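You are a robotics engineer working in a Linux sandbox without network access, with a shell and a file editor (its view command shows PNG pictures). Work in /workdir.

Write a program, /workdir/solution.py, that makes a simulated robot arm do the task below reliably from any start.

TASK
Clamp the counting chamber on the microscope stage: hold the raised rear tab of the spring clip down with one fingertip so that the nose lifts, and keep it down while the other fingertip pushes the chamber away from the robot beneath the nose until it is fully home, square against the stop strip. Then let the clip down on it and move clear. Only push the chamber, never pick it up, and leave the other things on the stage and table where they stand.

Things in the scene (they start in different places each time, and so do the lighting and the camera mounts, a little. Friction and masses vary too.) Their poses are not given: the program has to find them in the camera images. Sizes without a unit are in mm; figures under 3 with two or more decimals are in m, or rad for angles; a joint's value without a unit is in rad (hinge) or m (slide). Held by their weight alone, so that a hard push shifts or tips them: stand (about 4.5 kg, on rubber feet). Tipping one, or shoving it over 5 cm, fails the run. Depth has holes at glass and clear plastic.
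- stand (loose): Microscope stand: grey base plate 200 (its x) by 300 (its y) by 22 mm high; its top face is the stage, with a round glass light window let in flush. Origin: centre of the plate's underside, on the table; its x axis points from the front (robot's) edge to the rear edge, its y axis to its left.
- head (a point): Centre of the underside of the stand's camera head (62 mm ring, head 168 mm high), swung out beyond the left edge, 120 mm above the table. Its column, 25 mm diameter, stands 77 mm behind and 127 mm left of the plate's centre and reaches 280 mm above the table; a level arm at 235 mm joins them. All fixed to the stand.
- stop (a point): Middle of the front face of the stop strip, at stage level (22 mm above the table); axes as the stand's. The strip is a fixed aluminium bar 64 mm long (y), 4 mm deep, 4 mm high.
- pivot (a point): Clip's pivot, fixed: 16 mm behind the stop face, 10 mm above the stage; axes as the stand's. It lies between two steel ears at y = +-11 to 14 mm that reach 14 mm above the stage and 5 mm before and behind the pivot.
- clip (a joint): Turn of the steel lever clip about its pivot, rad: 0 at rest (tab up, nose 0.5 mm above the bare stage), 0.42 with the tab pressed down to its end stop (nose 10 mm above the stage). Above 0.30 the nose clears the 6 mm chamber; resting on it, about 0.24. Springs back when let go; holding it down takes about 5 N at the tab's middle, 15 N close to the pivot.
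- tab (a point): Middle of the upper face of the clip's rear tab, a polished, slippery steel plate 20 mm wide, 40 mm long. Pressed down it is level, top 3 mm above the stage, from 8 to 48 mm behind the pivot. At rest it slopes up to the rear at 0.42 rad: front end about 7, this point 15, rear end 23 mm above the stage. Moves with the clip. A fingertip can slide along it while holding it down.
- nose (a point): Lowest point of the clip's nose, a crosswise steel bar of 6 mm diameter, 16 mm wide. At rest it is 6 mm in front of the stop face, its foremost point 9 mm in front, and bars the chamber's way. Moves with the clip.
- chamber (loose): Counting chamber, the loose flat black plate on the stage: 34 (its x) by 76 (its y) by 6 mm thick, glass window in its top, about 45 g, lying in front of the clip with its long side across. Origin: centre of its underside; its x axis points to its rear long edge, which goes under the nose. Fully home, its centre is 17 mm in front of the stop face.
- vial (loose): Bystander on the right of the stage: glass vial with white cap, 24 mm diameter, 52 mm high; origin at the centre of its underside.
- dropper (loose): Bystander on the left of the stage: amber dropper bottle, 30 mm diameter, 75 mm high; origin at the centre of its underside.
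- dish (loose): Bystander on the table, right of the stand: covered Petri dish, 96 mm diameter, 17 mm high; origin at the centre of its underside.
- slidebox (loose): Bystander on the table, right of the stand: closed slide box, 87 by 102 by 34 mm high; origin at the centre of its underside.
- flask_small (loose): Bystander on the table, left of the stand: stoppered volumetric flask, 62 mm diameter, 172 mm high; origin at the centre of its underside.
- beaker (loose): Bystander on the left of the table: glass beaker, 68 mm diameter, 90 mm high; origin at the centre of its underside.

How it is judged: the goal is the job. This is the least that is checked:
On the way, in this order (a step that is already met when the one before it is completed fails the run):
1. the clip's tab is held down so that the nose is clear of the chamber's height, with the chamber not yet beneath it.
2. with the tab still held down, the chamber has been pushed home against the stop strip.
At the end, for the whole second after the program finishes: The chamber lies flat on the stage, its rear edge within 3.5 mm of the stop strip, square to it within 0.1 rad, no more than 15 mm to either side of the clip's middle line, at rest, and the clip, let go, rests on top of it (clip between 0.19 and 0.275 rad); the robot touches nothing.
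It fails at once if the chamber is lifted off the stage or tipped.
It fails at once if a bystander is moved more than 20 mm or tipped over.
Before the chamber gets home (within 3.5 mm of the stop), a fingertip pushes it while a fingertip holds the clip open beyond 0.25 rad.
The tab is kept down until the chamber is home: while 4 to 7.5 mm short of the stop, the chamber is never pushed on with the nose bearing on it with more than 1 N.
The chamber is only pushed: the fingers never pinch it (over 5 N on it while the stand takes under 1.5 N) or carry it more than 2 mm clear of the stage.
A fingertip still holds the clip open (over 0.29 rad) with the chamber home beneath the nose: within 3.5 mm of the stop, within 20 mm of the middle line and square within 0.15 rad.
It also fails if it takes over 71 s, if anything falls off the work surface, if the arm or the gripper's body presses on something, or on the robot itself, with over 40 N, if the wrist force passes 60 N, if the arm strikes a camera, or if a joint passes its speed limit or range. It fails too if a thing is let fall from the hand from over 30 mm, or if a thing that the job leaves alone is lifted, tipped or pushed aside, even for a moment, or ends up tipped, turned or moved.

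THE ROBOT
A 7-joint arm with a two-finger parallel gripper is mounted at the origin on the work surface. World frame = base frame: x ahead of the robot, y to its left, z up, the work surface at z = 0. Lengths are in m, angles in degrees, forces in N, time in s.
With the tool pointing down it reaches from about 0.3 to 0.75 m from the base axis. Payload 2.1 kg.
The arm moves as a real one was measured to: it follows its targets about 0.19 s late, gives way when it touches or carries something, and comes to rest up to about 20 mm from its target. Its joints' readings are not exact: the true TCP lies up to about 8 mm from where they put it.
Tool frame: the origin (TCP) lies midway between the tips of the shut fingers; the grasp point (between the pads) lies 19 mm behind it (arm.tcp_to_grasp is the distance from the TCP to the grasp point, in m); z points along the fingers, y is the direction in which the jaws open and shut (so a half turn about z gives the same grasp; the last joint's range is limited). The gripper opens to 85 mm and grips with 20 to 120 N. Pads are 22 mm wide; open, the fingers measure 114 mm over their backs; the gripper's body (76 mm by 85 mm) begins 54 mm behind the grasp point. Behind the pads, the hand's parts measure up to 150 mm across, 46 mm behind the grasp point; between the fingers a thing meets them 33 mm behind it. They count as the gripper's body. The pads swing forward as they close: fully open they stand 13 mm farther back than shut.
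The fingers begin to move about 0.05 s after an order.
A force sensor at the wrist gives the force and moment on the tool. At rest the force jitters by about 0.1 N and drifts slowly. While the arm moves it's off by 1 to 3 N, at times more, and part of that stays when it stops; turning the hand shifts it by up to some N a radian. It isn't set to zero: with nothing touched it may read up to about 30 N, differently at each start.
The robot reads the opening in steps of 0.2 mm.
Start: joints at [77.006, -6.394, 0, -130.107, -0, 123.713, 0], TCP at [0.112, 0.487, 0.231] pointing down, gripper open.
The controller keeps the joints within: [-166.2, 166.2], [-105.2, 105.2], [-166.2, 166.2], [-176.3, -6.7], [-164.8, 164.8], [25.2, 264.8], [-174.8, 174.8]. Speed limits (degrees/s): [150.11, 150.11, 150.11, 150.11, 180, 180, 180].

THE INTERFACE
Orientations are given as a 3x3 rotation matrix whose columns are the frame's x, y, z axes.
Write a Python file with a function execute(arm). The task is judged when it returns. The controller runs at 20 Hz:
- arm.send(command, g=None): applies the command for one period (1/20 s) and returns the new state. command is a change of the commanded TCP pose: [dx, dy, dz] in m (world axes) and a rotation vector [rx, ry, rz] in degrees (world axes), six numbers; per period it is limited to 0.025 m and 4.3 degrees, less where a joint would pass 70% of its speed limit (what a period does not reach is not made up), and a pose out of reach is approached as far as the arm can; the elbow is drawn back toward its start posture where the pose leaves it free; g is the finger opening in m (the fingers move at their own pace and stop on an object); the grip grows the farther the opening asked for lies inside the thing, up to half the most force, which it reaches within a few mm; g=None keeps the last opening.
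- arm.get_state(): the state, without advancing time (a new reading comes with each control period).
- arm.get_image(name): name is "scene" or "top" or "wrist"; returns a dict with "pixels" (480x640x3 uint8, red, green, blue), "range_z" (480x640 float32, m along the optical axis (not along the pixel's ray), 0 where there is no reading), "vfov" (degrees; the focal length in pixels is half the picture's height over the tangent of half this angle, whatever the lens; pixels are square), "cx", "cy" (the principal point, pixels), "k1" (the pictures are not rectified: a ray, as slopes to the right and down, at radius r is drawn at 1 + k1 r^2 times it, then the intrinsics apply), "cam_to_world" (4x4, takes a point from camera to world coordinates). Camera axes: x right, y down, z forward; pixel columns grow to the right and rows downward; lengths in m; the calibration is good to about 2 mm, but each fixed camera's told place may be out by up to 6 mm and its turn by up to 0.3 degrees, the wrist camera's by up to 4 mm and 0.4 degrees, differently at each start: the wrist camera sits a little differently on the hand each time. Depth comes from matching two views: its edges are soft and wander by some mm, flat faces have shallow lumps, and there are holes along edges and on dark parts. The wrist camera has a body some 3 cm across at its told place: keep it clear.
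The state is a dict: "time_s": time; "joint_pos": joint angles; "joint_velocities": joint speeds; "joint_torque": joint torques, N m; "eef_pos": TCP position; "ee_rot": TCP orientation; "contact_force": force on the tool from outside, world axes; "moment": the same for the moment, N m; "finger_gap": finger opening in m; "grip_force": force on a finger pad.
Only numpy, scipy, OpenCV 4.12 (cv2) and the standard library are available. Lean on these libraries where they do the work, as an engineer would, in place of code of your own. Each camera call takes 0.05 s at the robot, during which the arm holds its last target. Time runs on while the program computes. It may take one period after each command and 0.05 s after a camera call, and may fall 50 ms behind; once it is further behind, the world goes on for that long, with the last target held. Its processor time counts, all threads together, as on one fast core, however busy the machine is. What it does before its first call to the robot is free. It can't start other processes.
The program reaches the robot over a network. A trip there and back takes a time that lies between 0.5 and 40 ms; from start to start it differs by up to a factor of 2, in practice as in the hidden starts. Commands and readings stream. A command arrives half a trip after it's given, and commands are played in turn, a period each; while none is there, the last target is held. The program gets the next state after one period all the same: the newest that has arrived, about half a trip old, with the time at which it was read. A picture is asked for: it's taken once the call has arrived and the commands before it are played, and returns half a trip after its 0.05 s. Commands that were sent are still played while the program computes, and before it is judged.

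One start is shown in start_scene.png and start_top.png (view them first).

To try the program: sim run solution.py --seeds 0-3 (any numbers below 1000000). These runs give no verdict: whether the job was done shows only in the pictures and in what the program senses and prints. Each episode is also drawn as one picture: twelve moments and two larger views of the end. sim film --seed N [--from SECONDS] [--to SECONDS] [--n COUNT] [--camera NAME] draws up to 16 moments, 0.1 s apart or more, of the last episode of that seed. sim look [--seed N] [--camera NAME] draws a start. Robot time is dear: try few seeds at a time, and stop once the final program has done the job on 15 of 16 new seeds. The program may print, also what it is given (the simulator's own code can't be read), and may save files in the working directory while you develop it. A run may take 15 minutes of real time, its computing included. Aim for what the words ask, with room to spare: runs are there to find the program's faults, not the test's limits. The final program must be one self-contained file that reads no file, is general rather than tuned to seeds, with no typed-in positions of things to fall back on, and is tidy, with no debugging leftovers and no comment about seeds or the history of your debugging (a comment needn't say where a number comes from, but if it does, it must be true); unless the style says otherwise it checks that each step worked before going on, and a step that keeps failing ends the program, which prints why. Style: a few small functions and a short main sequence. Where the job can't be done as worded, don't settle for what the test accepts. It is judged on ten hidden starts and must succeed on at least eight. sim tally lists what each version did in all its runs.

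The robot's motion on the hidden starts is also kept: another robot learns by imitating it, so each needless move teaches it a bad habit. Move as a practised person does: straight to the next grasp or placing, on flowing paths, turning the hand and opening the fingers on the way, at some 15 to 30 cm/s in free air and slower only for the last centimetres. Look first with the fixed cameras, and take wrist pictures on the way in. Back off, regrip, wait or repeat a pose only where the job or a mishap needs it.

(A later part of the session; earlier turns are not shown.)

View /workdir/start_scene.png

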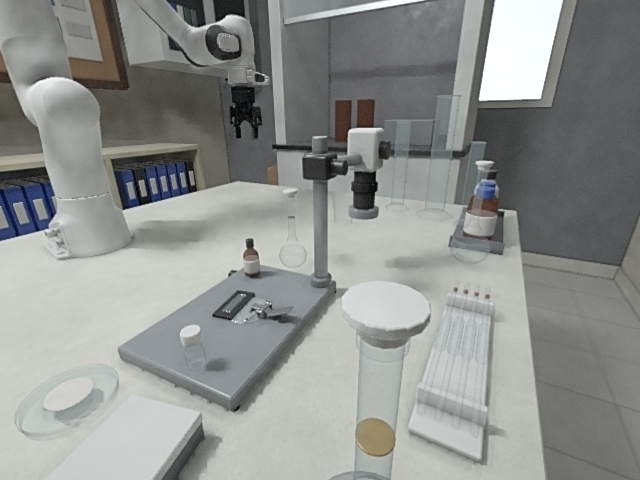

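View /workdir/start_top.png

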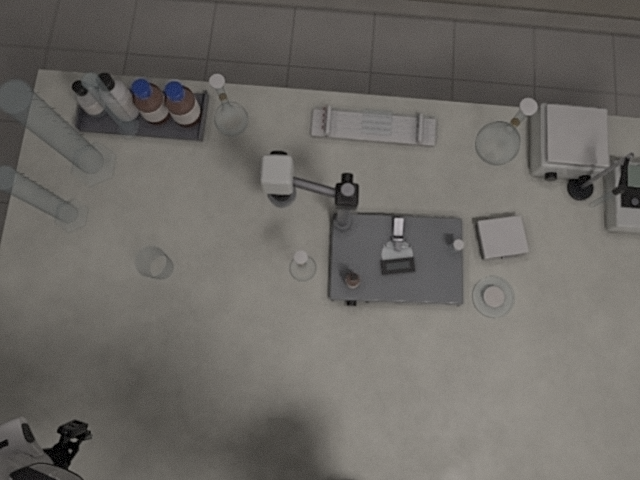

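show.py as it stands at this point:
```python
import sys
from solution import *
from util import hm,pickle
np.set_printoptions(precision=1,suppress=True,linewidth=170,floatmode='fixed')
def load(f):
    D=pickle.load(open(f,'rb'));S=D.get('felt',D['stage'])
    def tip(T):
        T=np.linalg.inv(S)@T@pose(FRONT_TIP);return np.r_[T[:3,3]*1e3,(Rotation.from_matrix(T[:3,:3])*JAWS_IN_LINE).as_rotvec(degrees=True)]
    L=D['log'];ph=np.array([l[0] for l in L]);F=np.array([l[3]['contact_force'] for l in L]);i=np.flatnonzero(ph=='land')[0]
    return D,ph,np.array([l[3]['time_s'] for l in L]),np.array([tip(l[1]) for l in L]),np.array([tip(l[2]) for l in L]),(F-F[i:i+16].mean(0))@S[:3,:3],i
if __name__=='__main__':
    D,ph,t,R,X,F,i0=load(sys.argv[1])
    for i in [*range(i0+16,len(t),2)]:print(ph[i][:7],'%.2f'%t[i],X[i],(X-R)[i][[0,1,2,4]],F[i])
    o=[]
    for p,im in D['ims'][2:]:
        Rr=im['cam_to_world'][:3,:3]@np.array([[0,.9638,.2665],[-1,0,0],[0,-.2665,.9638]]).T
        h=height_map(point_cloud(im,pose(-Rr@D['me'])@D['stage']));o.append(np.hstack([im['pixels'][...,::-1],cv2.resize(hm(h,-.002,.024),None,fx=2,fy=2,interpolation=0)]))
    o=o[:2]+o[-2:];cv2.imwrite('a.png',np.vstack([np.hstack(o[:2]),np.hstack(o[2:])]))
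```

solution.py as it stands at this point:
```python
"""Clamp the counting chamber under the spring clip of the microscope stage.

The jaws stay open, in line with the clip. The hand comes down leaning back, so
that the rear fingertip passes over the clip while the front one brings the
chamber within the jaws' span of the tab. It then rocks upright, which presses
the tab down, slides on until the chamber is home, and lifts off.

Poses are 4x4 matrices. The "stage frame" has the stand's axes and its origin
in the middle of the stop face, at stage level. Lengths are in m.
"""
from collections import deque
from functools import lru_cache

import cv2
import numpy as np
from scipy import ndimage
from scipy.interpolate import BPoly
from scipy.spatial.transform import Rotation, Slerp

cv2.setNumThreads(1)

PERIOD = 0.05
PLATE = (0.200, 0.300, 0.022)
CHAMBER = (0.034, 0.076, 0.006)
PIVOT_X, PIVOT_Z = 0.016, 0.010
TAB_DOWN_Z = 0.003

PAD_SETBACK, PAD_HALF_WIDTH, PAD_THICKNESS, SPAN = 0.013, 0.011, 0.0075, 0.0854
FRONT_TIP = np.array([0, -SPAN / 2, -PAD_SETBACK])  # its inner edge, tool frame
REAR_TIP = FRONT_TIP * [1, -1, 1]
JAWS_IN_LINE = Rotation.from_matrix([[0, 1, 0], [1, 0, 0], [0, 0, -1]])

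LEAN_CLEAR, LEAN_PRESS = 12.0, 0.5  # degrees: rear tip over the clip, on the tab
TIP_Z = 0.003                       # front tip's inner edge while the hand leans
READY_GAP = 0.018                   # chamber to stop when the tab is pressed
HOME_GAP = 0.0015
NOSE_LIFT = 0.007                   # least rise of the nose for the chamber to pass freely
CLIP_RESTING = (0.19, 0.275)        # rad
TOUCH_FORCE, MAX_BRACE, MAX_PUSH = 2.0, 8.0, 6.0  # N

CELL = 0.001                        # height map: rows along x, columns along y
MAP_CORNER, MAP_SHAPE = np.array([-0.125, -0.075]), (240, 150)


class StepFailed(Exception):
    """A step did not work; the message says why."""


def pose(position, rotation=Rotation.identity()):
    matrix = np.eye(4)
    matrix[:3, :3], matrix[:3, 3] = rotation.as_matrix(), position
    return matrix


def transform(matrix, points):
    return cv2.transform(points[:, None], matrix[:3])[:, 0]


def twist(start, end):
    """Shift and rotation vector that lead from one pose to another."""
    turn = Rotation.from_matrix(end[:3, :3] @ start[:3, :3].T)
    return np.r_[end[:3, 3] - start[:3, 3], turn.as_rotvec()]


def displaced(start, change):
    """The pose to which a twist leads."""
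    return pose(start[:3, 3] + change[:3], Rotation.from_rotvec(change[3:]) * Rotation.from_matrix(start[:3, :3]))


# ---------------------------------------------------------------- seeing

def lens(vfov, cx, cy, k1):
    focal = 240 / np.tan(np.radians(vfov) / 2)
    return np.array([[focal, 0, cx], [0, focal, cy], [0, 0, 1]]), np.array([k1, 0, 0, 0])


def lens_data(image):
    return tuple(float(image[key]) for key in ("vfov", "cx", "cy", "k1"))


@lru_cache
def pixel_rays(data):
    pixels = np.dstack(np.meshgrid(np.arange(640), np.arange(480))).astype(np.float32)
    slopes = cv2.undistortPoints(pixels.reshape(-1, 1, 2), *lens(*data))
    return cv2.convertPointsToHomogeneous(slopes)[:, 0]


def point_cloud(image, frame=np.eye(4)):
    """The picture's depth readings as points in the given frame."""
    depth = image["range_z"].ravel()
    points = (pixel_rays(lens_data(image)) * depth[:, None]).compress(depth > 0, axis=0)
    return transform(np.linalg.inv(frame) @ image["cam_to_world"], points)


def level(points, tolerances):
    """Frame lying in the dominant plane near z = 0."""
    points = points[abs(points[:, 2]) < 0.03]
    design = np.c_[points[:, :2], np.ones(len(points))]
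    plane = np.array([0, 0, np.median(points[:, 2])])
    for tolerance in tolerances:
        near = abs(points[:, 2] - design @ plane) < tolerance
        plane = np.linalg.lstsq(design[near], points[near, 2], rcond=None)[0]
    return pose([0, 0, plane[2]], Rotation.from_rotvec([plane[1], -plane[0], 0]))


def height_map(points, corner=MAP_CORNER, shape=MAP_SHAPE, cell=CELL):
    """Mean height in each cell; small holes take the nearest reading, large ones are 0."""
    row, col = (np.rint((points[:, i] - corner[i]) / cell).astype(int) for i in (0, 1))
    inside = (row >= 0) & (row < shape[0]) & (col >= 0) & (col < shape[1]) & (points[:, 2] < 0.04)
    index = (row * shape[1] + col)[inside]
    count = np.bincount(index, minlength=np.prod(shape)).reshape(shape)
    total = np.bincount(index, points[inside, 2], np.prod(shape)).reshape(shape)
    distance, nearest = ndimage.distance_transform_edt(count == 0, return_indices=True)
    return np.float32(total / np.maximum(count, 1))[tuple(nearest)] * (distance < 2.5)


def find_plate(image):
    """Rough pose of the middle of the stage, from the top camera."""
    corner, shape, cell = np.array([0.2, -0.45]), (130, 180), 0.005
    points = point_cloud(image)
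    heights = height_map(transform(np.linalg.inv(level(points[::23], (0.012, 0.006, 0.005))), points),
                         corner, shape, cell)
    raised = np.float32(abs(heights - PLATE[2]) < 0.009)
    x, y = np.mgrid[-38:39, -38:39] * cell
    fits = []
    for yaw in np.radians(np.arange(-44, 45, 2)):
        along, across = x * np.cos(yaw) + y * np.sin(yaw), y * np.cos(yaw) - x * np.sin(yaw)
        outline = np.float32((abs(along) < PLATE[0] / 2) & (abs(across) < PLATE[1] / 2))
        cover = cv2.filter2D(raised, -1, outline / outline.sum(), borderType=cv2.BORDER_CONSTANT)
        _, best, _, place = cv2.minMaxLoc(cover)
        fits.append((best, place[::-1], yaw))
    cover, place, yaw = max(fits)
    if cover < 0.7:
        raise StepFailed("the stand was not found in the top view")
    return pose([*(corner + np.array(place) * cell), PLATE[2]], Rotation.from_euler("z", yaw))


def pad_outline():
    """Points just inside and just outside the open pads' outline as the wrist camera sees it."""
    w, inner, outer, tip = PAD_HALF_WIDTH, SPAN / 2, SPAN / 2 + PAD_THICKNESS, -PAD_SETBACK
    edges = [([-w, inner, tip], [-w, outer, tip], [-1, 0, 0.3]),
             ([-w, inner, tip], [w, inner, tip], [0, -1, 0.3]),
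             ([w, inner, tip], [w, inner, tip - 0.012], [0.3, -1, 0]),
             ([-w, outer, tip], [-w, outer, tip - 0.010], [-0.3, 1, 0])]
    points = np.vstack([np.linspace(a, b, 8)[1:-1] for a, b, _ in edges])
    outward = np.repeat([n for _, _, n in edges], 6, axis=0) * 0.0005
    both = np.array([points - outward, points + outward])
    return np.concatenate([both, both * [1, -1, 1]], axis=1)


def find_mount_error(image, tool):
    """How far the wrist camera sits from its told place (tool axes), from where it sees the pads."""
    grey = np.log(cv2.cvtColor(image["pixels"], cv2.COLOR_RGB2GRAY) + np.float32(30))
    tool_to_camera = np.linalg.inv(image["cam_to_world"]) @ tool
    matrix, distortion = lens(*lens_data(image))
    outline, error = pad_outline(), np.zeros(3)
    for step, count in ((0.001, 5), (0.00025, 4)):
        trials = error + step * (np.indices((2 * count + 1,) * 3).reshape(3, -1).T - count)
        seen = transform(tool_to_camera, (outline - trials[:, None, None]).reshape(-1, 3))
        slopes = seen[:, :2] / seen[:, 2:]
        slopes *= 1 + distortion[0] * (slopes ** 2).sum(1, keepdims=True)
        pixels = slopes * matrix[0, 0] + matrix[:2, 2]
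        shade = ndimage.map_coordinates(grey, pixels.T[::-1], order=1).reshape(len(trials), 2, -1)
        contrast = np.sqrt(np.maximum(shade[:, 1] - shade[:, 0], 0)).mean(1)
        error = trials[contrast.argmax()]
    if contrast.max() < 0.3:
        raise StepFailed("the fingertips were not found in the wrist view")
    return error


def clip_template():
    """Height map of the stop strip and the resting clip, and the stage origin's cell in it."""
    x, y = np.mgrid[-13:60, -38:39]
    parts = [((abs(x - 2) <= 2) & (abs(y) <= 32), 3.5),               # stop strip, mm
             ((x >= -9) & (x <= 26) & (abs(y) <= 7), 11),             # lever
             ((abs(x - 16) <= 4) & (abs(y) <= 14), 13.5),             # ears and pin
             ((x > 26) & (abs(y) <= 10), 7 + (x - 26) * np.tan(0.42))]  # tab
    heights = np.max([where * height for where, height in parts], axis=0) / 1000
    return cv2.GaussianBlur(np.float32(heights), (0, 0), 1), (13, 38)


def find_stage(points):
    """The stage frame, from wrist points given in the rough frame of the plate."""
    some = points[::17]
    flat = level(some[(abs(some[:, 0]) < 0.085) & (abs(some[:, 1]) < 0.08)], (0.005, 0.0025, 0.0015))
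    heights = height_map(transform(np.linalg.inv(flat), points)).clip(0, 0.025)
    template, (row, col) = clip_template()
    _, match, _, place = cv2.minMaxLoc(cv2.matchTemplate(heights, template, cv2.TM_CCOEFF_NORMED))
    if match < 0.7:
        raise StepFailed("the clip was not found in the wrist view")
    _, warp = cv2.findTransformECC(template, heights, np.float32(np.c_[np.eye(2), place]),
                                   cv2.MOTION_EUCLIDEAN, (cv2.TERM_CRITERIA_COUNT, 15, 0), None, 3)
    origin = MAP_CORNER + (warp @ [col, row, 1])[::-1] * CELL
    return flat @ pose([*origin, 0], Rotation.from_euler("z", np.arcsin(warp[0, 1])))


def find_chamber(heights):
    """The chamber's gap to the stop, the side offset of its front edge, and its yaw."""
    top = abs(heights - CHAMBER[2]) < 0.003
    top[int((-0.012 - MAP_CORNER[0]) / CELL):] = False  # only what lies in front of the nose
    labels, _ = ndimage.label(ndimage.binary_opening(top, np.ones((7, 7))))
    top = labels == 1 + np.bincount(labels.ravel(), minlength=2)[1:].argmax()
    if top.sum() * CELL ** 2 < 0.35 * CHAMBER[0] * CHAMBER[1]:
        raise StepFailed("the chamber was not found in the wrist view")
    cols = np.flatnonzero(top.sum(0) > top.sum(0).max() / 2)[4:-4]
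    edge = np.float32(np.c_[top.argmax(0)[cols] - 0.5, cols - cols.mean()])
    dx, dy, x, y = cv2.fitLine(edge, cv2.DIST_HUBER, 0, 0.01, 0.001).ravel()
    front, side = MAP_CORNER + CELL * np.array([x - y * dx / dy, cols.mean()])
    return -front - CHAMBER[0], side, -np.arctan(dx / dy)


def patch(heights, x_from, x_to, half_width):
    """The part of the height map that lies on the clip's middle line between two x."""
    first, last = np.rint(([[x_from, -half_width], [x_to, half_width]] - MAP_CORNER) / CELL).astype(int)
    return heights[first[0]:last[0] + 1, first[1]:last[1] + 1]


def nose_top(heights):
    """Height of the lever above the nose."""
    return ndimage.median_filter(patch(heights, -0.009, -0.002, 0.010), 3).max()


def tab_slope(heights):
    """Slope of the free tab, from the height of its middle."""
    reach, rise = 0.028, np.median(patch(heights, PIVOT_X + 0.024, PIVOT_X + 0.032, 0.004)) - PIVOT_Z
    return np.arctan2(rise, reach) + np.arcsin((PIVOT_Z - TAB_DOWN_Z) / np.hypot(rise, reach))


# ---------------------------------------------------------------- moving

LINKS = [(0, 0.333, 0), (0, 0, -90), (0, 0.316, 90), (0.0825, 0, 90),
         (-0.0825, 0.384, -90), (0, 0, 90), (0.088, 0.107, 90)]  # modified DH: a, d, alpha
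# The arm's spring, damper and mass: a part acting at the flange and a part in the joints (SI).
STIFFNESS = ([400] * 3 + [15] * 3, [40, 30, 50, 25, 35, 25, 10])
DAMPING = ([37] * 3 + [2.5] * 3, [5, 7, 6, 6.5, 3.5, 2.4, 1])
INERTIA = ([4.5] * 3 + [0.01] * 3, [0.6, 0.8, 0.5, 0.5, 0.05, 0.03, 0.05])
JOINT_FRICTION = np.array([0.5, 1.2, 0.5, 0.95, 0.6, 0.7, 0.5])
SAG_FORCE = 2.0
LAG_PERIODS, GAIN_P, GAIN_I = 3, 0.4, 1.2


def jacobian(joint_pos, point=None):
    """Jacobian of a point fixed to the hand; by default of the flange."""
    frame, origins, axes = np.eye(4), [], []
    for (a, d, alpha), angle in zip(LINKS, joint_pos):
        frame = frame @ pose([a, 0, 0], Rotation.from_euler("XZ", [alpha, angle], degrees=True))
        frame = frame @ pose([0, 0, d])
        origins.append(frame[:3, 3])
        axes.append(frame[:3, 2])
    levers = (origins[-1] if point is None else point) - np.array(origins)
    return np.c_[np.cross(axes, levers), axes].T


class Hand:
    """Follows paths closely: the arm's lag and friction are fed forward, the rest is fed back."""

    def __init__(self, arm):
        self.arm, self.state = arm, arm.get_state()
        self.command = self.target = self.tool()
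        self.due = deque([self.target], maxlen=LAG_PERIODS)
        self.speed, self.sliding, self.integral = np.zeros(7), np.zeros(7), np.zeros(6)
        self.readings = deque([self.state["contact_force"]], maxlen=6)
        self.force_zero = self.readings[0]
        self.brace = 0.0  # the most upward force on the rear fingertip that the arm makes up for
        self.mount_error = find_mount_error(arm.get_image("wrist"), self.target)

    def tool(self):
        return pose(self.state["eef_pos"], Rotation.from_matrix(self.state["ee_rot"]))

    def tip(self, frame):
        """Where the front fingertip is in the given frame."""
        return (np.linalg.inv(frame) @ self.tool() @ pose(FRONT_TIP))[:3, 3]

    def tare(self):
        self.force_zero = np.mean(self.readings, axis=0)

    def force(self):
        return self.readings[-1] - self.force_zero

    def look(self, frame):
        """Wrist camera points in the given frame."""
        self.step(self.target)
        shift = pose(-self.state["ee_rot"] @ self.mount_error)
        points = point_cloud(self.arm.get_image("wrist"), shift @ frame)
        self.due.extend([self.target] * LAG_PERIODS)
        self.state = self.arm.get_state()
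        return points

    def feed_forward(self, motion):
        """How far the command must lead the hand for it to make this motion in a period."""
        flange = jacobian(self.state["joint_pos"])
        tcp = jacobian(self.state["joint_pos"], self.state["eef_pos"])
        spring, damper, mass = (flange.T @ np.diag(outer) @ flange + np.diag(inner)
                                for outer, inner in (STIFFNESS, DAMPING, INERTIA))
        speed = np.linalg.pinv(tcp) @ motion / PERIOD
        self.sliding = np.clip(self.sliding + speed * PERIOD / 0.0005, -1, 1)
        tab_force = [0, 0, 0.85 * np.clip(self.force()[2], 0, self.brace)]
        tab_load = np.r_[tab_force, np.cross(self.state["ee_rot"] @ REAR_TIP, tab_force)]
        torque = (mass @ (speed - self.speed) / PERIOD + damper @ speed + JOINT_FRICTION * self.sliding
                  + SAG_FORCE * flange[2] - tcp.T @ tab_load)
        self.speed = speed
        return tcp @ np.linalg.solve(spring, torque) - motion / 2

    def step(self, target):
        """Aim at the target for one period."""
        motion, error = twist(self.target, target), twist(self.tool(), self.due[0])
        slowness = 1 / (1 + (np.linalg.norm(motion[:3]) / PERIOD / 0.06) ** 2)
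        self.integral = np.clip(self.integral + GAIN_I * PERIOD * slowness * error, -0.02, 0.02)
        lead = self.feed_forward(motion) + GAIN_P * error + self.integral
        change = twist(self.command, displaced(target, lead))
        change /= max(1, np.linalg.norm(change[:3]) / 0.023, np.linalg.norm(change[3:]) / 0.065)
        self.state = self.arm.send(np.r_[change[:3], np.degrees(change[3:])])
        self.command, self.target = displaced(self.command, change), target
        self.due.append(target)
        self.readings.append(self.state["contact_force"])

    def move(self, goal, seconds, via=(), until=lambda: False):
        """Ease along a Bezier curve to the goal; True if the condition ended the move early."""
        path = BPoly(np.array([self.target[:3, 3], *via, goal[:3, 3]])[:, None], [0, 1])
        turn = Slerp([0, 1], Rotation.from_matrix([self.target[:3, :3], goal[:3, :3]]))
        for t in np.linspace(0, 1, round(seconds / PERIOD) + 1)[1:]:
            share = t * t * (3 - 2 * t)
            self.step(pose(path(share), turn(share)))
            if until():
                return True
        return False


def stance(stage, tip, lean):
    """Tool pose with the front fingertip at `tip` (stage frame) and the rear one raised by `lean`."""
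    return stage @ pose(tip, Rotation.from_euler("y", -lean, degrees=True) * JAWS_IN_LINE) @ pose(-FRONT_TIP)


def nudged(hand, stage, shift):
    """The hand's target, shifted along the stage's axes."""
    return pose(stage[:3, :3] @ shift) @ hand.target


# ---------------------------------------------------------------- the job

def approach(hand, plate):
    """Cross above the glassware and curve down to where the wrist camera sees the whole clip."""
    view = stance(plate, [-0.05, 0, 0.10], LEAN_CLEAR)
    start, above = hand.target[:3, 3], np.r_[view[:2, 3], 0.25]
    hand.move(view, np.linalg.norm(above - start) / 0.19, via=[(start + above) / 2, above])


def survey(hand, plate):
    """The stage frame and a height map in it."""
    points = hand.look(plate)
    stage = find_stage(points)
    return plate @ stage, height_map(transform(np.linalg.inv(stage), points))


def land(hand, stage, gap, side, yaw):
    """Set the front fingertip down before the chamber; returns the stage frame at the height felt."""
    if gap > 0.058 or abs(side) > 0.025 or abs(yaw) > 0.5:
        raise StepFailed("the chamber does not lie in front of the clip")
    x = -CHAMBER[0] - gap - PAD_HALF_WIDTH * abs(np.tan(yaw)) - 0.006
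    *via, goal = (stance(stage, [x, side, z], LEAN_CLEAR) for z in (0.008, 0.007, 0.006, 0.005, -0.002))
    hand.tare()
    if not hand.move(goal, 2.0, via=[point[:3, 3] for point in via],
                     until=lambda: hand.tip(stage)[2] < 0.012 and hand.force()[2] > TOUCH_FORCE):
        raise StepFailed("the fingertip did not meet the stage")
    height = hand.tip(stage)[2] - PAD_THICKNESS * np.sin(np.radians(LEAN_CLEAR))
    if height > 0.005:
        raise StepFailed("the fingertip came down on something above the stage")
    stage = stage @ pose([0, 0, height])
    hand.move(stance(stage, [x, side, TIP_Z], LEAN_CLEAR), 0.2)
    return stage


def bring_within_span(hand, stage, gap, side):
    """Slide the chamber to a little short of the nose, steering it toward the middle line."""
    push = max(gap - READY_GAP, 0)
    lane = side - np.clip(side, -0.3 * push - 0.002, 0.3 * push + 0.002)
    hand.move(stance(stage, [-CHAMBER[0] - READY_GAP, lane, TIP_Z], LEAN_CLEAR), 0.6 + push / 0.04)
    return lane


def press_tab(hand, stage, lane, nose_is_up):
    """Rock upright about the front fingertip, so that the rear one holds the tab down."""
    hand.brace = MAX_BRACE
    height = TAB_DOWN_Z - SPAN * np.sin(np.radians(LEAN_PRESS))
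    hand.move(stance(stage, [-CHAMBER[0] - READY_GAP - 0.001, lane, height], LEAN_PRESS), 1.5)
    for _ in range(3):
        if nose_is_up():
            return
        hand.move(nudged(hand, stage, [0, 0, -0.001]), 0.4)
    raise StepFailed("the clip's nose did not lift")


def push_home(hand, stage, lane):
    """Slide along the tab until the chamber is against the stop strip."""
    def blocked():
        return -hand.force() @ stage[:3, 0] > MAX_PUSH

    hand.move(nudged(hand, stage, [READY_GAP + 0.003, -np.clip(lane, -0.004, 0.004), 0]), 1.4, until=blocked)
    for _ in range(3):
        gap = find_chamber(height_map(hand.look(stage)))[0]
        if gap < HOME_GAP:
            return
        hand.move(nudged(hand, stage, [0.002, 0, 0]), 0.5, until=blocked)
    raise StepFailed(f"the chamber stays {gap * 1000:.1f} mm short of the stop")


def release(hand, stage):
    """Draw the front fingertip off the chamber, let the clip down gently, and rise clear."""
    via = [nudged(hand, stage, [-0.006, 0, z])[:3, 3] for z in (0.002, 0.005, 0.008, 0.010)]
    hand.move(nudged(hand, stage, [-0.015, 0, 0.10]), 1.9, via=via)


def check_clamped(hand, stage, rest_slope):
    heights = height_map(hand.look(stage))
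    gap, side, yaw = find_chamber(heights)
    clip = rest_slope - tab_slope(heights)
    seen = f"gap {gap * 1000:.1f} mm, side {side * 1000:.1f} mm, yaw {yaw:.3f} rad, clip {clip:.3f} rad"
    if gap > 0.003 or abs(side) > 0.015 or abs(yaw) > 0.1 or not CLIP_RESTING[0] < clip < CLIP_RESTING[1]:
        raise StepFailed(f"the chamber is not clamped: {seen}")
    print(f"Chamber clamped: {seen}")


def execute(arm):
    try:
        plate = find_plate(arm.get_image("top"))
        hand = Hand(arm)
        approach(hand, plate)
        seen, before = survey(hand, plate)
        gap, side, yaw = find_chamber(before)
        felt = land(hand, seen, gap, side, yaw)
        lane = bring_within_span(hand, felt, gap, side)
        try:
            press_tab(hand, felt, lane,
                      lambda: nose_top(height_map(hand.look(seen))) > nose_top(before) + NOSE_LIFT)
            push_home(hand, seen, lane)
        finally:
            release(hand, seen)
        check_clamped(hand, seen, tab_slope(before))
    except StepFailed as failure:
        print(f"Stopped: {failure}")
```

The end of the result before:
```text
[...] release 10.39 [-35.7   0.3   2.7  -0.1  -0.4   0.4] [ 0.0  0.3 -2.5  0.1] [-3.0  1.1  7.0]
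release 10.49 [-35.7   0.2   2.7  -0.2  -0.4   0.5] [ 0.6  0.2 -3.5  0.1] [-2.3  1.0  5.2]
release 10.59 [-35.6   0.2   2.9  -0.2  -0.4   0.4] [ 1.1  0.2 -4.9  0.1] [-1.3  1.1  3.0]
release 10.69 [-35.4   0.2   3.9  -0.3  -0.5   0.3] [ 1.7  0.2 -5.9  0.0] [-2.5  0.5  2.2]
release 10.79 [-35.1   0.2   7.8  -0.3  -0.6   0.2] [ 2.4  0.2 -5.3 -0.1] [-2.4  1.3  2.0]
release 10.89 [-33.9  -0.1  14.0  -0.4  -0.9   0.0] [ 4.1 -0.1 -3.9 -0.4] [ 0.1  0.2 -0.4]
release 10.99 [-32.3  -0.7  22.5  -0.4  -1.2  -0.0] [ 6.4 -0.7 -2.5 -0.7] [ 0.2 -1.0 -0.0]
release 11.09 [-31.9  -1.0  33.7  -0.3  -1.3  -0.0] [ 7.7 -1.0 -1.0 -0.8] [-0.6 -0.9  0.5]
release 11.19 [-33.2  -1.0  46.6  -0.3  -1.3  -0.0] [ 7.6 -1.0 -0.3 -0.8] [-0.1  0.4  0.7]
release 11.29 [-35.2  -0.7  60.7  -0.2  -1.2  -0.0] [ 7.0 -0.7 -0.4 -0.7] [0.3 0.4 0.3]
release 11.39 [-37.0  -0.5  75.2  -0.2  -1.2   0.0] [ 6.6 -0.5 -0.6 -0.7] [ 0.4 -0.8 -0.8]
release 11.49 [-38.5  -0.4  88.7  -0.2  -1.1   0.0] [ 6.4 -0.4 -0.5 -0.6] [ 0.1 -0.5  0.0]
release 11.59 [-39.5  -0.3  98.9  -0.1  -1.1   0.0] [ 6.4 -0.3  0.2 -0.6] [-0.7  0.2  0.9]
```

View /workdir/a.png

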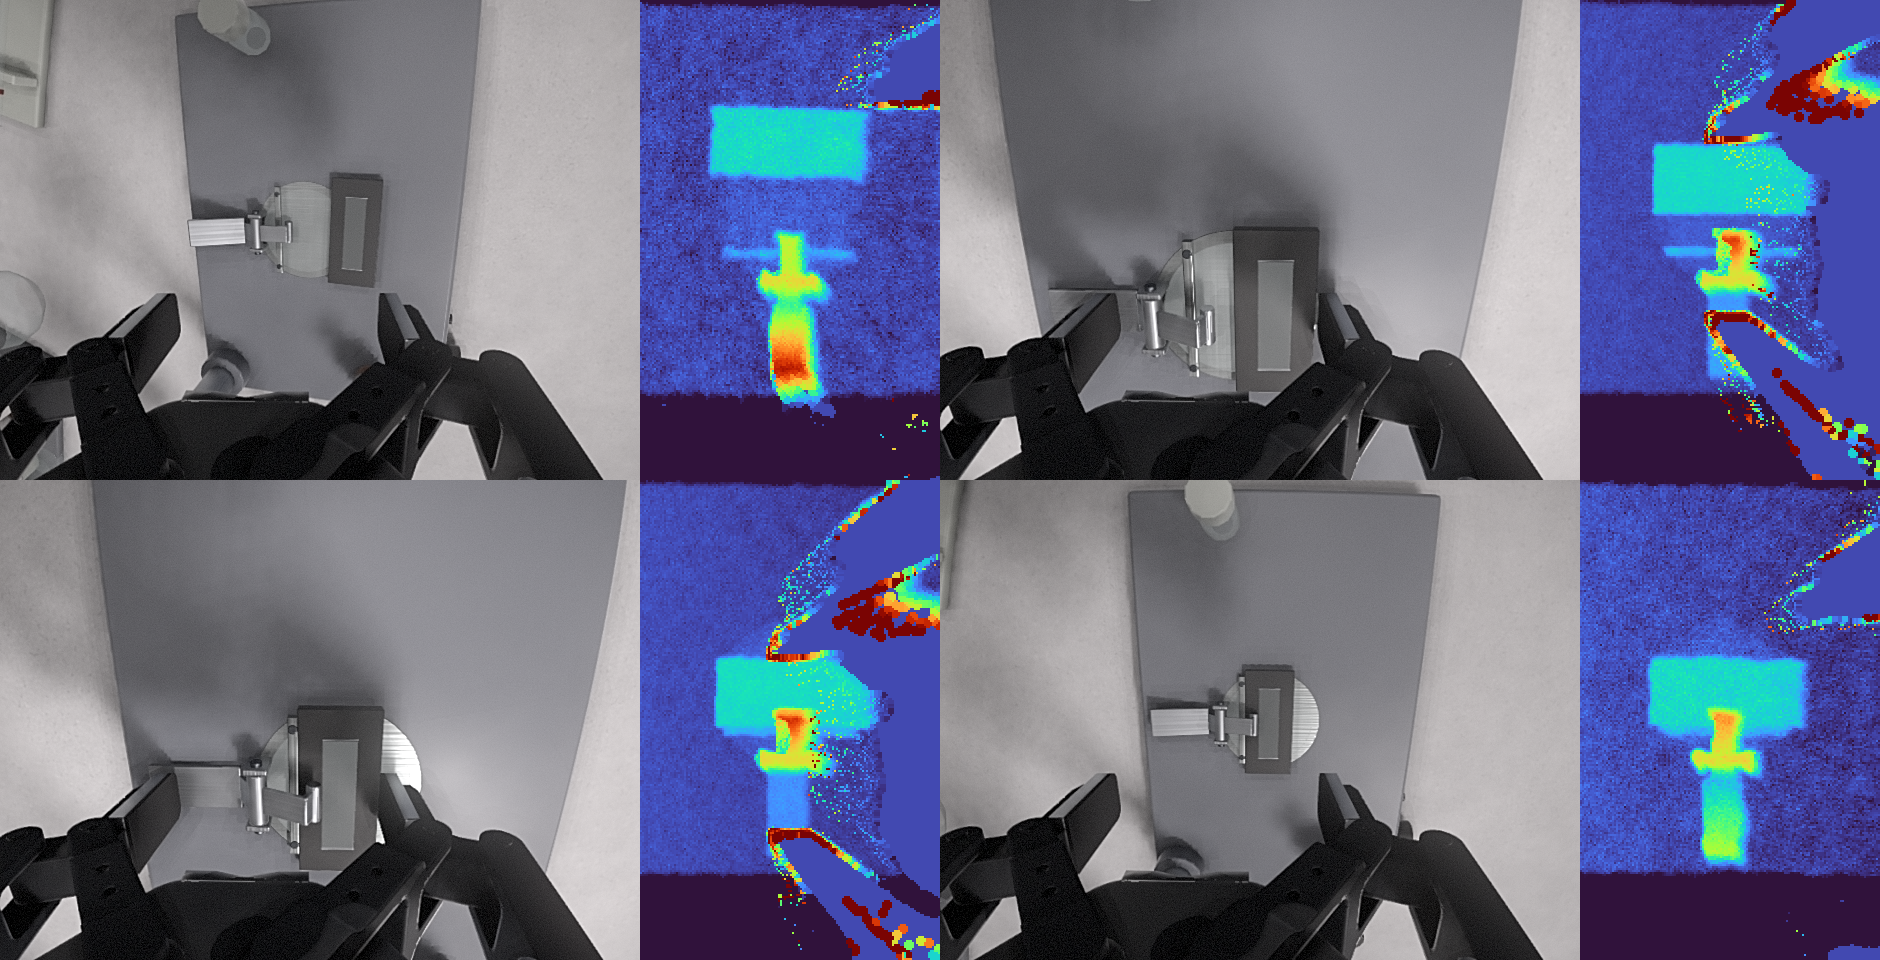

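```bash
cd /workdir; python3 - <<'E'
s=open('solution.py').read()
def rep(a,b):
    global s
    assert a in s,a
    s=s.replace(a,b)
rep('def patch(','''def home_gap(heights):
    """Gap of a chamber that is about home, from its front edge to the stop strip's rear edge."""
    first, last = np.rint((np.array([-0.030, -0.020]) - MAP_CORNER[1]) / CELL).astype(int)
    x = np.arange(-0.070, 0.010, CELL / 10)
    profile = np.interp((x - MAP_CORNER[0]) / CELL, range(len(heights)), np.median(heights[:, first:last], 1))
    chamber, strip = x[profile > CHAMBER[2] / 2], x[profile > STOP_SIZE / 2]
    if len(chamber) == 0 or chamber[0] > -0.030:
        raise StepFailed("the chamber is not before the stop strip")
    return strip[-1] - chamber[0] - CHAMBER[0] - STOP_SIZE


def patch(''')
rep('PIVOT_X, PIVOT_Z =','STOP_SIZE = 0.004\nPIVOT_X, PIVOT_Z =')
rep('TAB_DOWN_Z = 0.003','TAB_DOWN_Z, TAB_FRICTION = 0.003, 0.35')
rep('''        tab_force = [0, 0, 0.85 * np.clip(self.force()[2], 0, self.brace)]
        tab_load = np.r_[tab_force, np.cross(self.state["ee_rot"] @ REAR_TIP, tab_force)]
''','')
rep('tcp.T @ tab_load)','tcp.T @ self.tab_load(motion))')
rep('    def feed_forward','''    def tab_load(self, motion):
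        """Force and moment that the tab's spring and friction put on the hand."""
        lever = self.state["ee_rot"] @ REAR_TIP
        slip = (motion[:3] + np.cross(motion[3:], lever))[:2]
        drag = -TAB_FRICTION * slip / (np.linalg.norm(slip) + 0.00005)
        force = 0.85 * np.clip(self.force()[2], 0, self.brace) * np.r_[drag, 1]
        return np.r_[force, np.cross(lever, force)]

    def feed_forward''')
rep('    def look(','''    def relax(self):
        """Stop straining toward a target that a contact keeps the hand from."""
        self.target, self.integral = self.tool(), np.zeros(6)
        self.due.extend([self.target] * LAG_PERIODS)

    def look(''')
rep('    via = [nudged(hand, stage, [-0.006, 0, z])[:3, 3] for z in (0.002, 0.005, 0.008, 0.010)]','    hand.relax()\n    via = [nudged(hand, stage, [-0.006, 0, z])[:3, 3] for z in (0.0, 0.005, 0.008, 0.010)]')
rep('gap = find_chamber(height_map(hand.look(stage)))[0]','gap = home_gap(height_map(hand.look(stage)))')
rep('    gap, side, yaw = find_chamber(heights)\n','    gap, (_, side, yaw) = home_gap(heights), find_chamber(heights)\n')
rep('''    height = TAB_DOWN_Z - SPAN * np.sin(np.radians(LEAN_PRESS))
''','')
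rep('lane, height], LEAN_PRESS)','lane, PRESS_Z], LEAN_PRESS)')
rep("12.0, 0.5 ","12.0, 0.9 ")
rep('READY_GAP = ','PRESS_Z = 0.002                     # the same while the rear tip holds the tab down\nREADY_GAP = ')
rep('[-0.05, 0, 0.10]','[-0.05, 0.02, 0.11]')
rep('HOME_GAP = 0.0015','HOME_GAP = 0.002')
open('solution.py','w').write(s)
d=open('dbg.py').read().replace('nose_top','nose_top home_gap');open('dbg.py','w').write(d)
E
cat solution.py dbg.py > t.py; sim run t.py --seeds 2-4 | tee out; python3 show.py $(grep -o 'd/run.*pkl' out|head -1)
```

View /workdir/a.png

```text
seed 2: ran (14.1 s)
  peaks (forces smoothed over 0.04 s; joint_speed as a share of its limit): {'wrist_N': 10.81, 'joint_speed': 0.21}
  printed:
    find_mount_error [-4.8  0.2  0.5]; find_chamber [  30.2    3.5 -171.5]; felt 0.2; nose_top 19.6; nose_top 12.2; home_gap 8.1; home_gap 6.6; home_gap 2.6; Stopped: the chamber stays 2.6 mm short of the stop
    d/run_326148.pkl
seed 3: ran (7.32 s, 0.07 s of it while the program computed)
  peaks (forces smoothed over 0.04 s; joint_speed as a share of its limit): {'wrist_N': 1.06, 'joint_speed': 0.27}
  printed:
    find_mount_error [-4.8 -4.  -4.8]; find_chamber [  41.6   -0.5 -161.1]; Stopped: the fingertip did not meet the stage
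    d/run_339178.pkl
seed 4: ran (13.02 s, 0.07 s of it while the program computed)
  peaks (forces smoothed over 0.04 s; joint_speed as a share of its limit): {'wrist_N': 9.41, 'joint_speed': 0.22}
  printed:
    find_mount_error [-0.8 -0.2 -1.8]; find_chamber [  30.4   -2.  -122.5]; felt 0.3; nose_top 34.2; nose_top 11.9; home_gap 0.2; home_gap -0.8; find_chamber [  0.8  -1.  -21.2]; Chamber clamped: gap -0.8 mm, side -1.0 mm, yaw -0.021 rad, clip 0.239 rad
    d/run_315775.pkl
seed 2 drawn, picture: /workdir/pics/film_13_2.png
seed 3 drawn, picture: /workdir/pics/film_13_3.png
seed 4 drawn, picture: /workdir/pics/film_13_4.png
3 run
land 4.76 [-70.7   7.8  21.6   0.2 -12.0  -1.0] [ 1.1  0.5 -0.6 -0.1] [ 0.6  0.2 -0.6]
land 4.86 [-70.9   5.8  15.0   0.1 -12.0  -0.9] [ 1.0 -0.2 -0.4 -0.1] [ 0.8  0.1 -1.4]
land 4.96 [-71.2   4.6  10.8   0.1 -12.0  -0.8] [ 0.9 -0.4 -0.1 -0.1] [-0.3 -0.3 -1.2]
land 5.06 [-71.4   4.3   8.3   0.2 -12.0  -0.8] [ 0.7 -0.2  0.2 -0.1] [ 0.0 -0.0 -0.8]
land 5.16 [-71.6   4.4   6.4   0.2 -12.0  -0.7] [ 0.5  0.3  0.3 -0.0] [-0.2 -0.3 -0.4]
land 5.26 [-71.8   4.5   5.0   0.3 -12.0  -0.7] [ 0.3  0.6  0.1 -0.0] [ 0.3  0.2 -0.3]
land 5.36 [-72.1   4.6   3.5   0.3 -11.9  -0.7] [ 0.0  0.8 -0.2  0.0] [ 0.1  0.1 -0.5]
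land 5.46 [-72.2   4.6   2.2   0.3 -11.9  -0.6] [-0.1  0.9 -0.4  0.0] [ 0.1  0.0 -0.6]
land 5.56 [-72.1   4.6   1.4   0.4 -11.9  -0.6] [-0.0  0.9 -0.0  0.0] [-2.9 -0.4  5.0]
land 5.66 [-72.0   4.6   1.7   0.3 -12.0  -0.4] [0.2 1.0 0.5 0.0] [-2.2 -0.2  0.6]
bring_w 5.76 [-71.5   4.7   3.2   0.1 -12.1   0.5] [ 0.6  1.2  0.5 -0.1] [ 0.8 -0.0  0.0]
bring_w 5.86 [-71.9   4.6   3.6  -0.0 -12.1   0.9] [ 0.0  1.1  0.6 -0.1] [-0.4 -0.4 -0.5]
bring_w 5.96 [-71.3   3.4   3.4  -0.0 -12.0   0.8] [-0.6  0.2  0.4 -0.0] [-0.6  0.1 -0.6]
bring_w 6.06 [-68.6   1.9   2.8   0.0 -12.0   0.5] [-0.3 -0.9 -0.2 -0.0] [-0.3 -0.5  0.2]
bring_w 6.16 [-65.3   0.7   2.2   0.1 -12.0   0.3] [ 0.1 -1.6 -0.8  0.0] [-0.1  0.1 -0.3]
bring_w 6.26 [-61.9   0.5   1.9   0.1 -12.0   0.1] [ 0.2 -1.3 -1.1  0.0] [ 0.4 -0.9 -0.1]
bring_w 6.36 [-58.7   0.9   2.0   0.2 -11.9   0.1] [ 0.0 -0.3 -1.0  0.1] [-0.4  0.1 -0.7]
bring_w 6.46 [-56.0   1.3   2.1   0.2 -11.9   0.0] [-0.2  0.6 -0.9  0.1] [ 0.0  0.1 -0.3]
bring_w 6.56 [-53.9   1.2   2.3   0.2 -11.9   0.0] [-0.4  1.0 -0.7  0.1] [ 0.6 -0.0 -0.8]
press_t 6.66 [-52.7   0.6   2.3   0.2 -11.9   0.1] [-0.5  0.6 -0.7  0.1] [ 0.0 -0.3 -0.7]
press_t 6.76 [-52.4  -0.0   2.3   0.2 -11.9   0.2] [-0.4 -0.0 -0.7  0.0] [ 0.3  0.1 -0.7]
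press_t 6.86 [-52.3  -0.3   2.4   0.2 -11.7   0.2] [-0.2 -0.3 -0.6 -0.0] [ 0.1  0.1 -0.3]
press_t 6.96 [-52.0  -0.2   2.4   0.2 -11.2   0.2] [ 0.1 -0.2 -0.6 -0.1] [ 0.1  0.3 -0.4]
press_t 7.06 [-51.9  -0.1   2.3   0.2 -10.5   0.2] [ 0.3 -0.1 -0.6 -0.1] [ 0.1  0.0 -0.3]
press_t 7.16 [-51.9   0.1   2.2   0.2  -9.7   0.1] [ 0.4  0.1 -0.6 -0.1] [ 0.2 -0.1 -0.1]
press_t 7.26 [-52.1   0.4   2.1   0.2  -8.7   0.0] [ 0.4  0.4 -0.7 -0.1] [ 0.1 -0.3 -0.2]
press_t 7.36 [-52.3   0.7   1.9   0.1  -7.6  -0.1] [ 0.3  0.7 -0.8 -0.0] [-0.2  0.2 -0.3]
press_t 7.46 [-52.4   0.7   2.2   0.1  -6.5  -0.2] [ 0.4  0.7 -0.3 -0.1] [-0.9 -0.1  1.9]
press_t 7.56 [-52.6   0.7   3.5   0.1  -5.4  -0.3] [ 0.2  0.7  1.1 -0.1] [-0.4 -0.2  2.6]
press_t 7.66 [-52.6   0.6   4.2   0.1  -4.4  -0.4] [ 0.2  0.6  1.9 -0.1] [-0.2 -0.2  2.9]
press_t 7.76 [-52.8   0.6   4.0   0.1  -3.4  -0.5] [ 0.1  0.6  1.7 -0.1] [-0.9 -0.5  3.0]
press_t 7.86 [-53.0   0.6   3.1   0.1  -2.5  -0.6] [-0.0  0.6  1.0 -0.0] [-1.5 -1.0  4.1]
press_t 7.96 [-53.4   0.5   2.7   0.1  -1.7  -0.6] [-0.4  0.5  0.6  0.0] [-0.9 -0.7  4.9]
press_t 8.06 [-53.7   0.3   2.7   0.1  -1.1  -0.5] [-0.7  0.3  0.6  0.1] [-0.8 -0.7  5.5]
press_t 8.16 [-53.8   0.2   2.7   0.2  -0.8  -0.5] [-0.8  0.2  0.7  0.1] [-0.5 -0.6  5.6]
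push_ho 8.34 [-53.9   0.1   2.5   0.2  -0.7  -0.5] [-0.9  0.1  0.5  0.2] [-0.4 -0.8  5.7]
push_ho 8.44 [-53.7   0.1   2.7   0.2  -0.7  -0.4] [-1.0  0.1  0.7  0.2] [-2.9 -1.3  6.5]
push_ho 8.54 [-53.4  -0.0   2.8   0.2  -0.7  -0.3] [-1.6 -0.0  0.8  0.2] [-3.4 -0.8  6.6]
push_ho 8.64 [-52.7   0.0   2.6   0.2  -0.6  -0.3] [-2.1  0.0  0.6  0.3] [-3.2 -1.3  6.6]
push_ho 8.74 [-51.3   0.2   2.6   0.2  -0.6  -0.2] [-2.5  0.2  0.6  0.3] [-3.3 -0.6  5.7]
push_ho 8.84 [-49.1   0.5   2.4   0.2  -0.6  -0.1] [-2.2  0.5  0.4  0.3] [-5.4 -1.2 10.1]
push_ho 8.94 [-46.4   0.7   2.4   0.2  -0.7  -0.1] [-1.7  0.7  0.4  0.2] [-2.9 -0.4  5.2]
push_ho 9.04 [-44.0   0.9   2.5   0.2  -0.7  -0.1] [-1.5  0.9  0.5  0.2] [-2.3 -0.6  4.4]
push_ho 9.22 [-42.2   1.0   2.1   0.2  -0.7  -0.0] [-0.8  1.0  0.1  0.2] [-1.8 -0.7  9.5]
push_ho 9.32 [-41.9   0.9   2.3   0.2  -0.7   0.0] [-0.7  0.9  0.3  0.2] [-3.5 -0.3  7.6]
push_ho 9.43 [-41.9   0.9   2.3   0.2  -0.7   0.0] [-1.2  0.9  0.3  0.2] [-4.4 -0.3  8.3]
push_ho 9.53 [-41.9   0.8   2.4   0.2  -0.7   0.1] [-1.8  0.8  0.4  0.2] [-4.7 -0.5  8.2]
push_ho 9.62 [-41.9   0.7   2.4   0.2  -0.7   0.1] [-2.3  0.7  0.4  0.2] [-4.7 -0.6  8.4]
push_ho 9.80 [-42.0   0.6   2.4   0.1  -0.6   0.2] [-2.6  0.6  0.4  0.3] [-2.8 -0.2  8.5]
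push_ho 9.90 [-41.9   0.6   2.4   0.1  -0.6   0.2] [-2.6  0.6  0.4  0.3] [-4.6 -0.2  8.4]
push_ho 10.00 [-41.8   0.5   2.5   0.1  -0.6   0.2] [-2.9  0.5  0.5  0.3] [-5.6 -0.2  8.4]
push_ho 10.10 [-40.7   0.5   2.4   0.1  -0.6   0.3] [-2.3  0.5  0.4  0.3] [-4.6 -0.1  7.9]
push_ho 10.20 [-39.2   0.4   2.3   0.1  -0.7   0.3] [-1.3  0.4  0.3  0.2] [-4.7 -0.5  8.4]
push_ho 10.30 [-38.3   0.4   2.2   0.1  -0.8   0.3] [-0.8  0.4  0.2  0.1] [-4.4 -0.2  8.3]
push_ho 10.47 [-38.4   0.3   2.2   0.1  -0.7   0.3] [-1.0  0.3  0.2  0.2] [-3.0 -0.2  8.4]
push_ho 10.57 [-38.2   0.3   2.2   0.1  -0.7   0.3] [-1.1  0.3  0.2  0.2] [-4.8  0.0  8.3]
push_ho 10.68 [-38.2   0.3   2.3   0.1  -0.7   0.4] [-1.5  0.3  0.3  0.2] [-4.7  0.1  7.7]
push_ho 10.78 [-37.3   0.2   2.2   0.1  -0.8   0.4] [-1.2  0.2  0.2  0.1] [-4.4  0.2  8.1]
push_ho 10.88 [-36.2   0.1   2.1   0.1  -0.8   0.4] [-0.7  0.1  0.1  0.1] [-4.8 -0.2  8.3]
release 10.97 [-35.9   0.1   2.0   0.1  -0.8   0.4] [ 0.3 -0.0 -0.1  0.0] [-4.1 -0.1  8.8]
release 11.07 [-36.3   0.3   1.9   0.3  -0.7   0.3] [ 0.2  0.2 -0.2  0.1] [-0.3 -0.8 10.2]
release 11.18 [-36.5   0.4   2.1   0.5  -0.7   0.2] [ 0.6  0.3 -0.1  0.1] [ 3.2 -0.4  5.3]
release 11.28 [-36.5   0.5   1.8   0.5  -1.0   0.2] [ 1.5  0.4 -0.5 -0.1] [ 3.0 -0.5  5.5]
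release 11.38 [-37.2   0.6   1.7   0.5  -1.0   0.2] [ 1.8  0.5 -1.0 -0.2] [ 3.0 -0.8  5.1]
release 11.47 [-38.4   0.7   2.0   0.6  -1.0   0.2] [ 1.5  0.6 -1.3 -0.2] [ 1.7 -0.5  3.2]
release 11.57 [-39.9   0.7   2.2   0.5  -0.9   0.2] [ 0.8  0.6 -2.0 -0.1] [ 2.0 -0.2  2.5]
release 11.68 [-40.3   0.5   3.5   0.4  -1.0   0.3] [ 1.0  0.4 -1.9 -0.1] [ 1.1 -0.2  1.9]
release 11.78 [-40.4   0.2   6.2   0.3  -1.0   0.4] [ 1.4  0.0 -0.8 -0.1] [1.2 0.3 2.2]
release 11.88 [-41.1  -0.1   9.5   0.2  -0.9   0.5] [ 1.1 -0.2  0.1 -0.0] [1.0 0.1 0.2]
release 11.97 [-44.3  -0.7  11.0   0.0  -0.4   0.4] [-1.8 -0.8 -1.7  0.4] [ 0.5  0.3 -0.3]
release 12.07 [-45.2  -0.9  14.0   0.0  -0.5   0.4] [-2.2 -1.0 -3.7  0.4] [ 0.0  0.3 -1.5]
release 12.18 [-44.1  -0.7  21.2   0.1  -0.7   0.4] [-0.5 -0.9 -3.6  0.1] [ 0.4  0.4 -1.8]
release 12.28 [-43.3  -0.5  32.4   0.1  -0.9   0.4] [ 1.2 -0.7 -2.1 -0.1] [ 1.0 -0.9 -0.7]
release 12.38 [-43.8  -0.5  46.2   0.2  -0.9   0.4] [ 1.9 -0.7 -0.6 -0.1] [ 0.1  0.3 -1.2]
release 12.47 [-45.4  -0.7  61.3   0.2  -0.9   0.4] [ 1.8 -0.8  0.3 -0.1] [ 0.4 -1.0 -0.4]
release 12.57 [-47.3  -0.8  76.3   0.2  -0.8   0.4] [ 1.3 -0.9  0.6 -0.0] [ 1.0  0.2 -1.0]
release 12.68 [-49.1  -0.8  89.6   0.2  -0.8   0.4] [ 0.9 -0.9  0.6  0.0] [-0.0 -0.2  0.4]
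release 12.78 [-50.5  -0.8  99.4   0.2  -0.7   0.4] [ 0.4 -0.9  0.8  0.1] [0.6 0.8 0.5]
```

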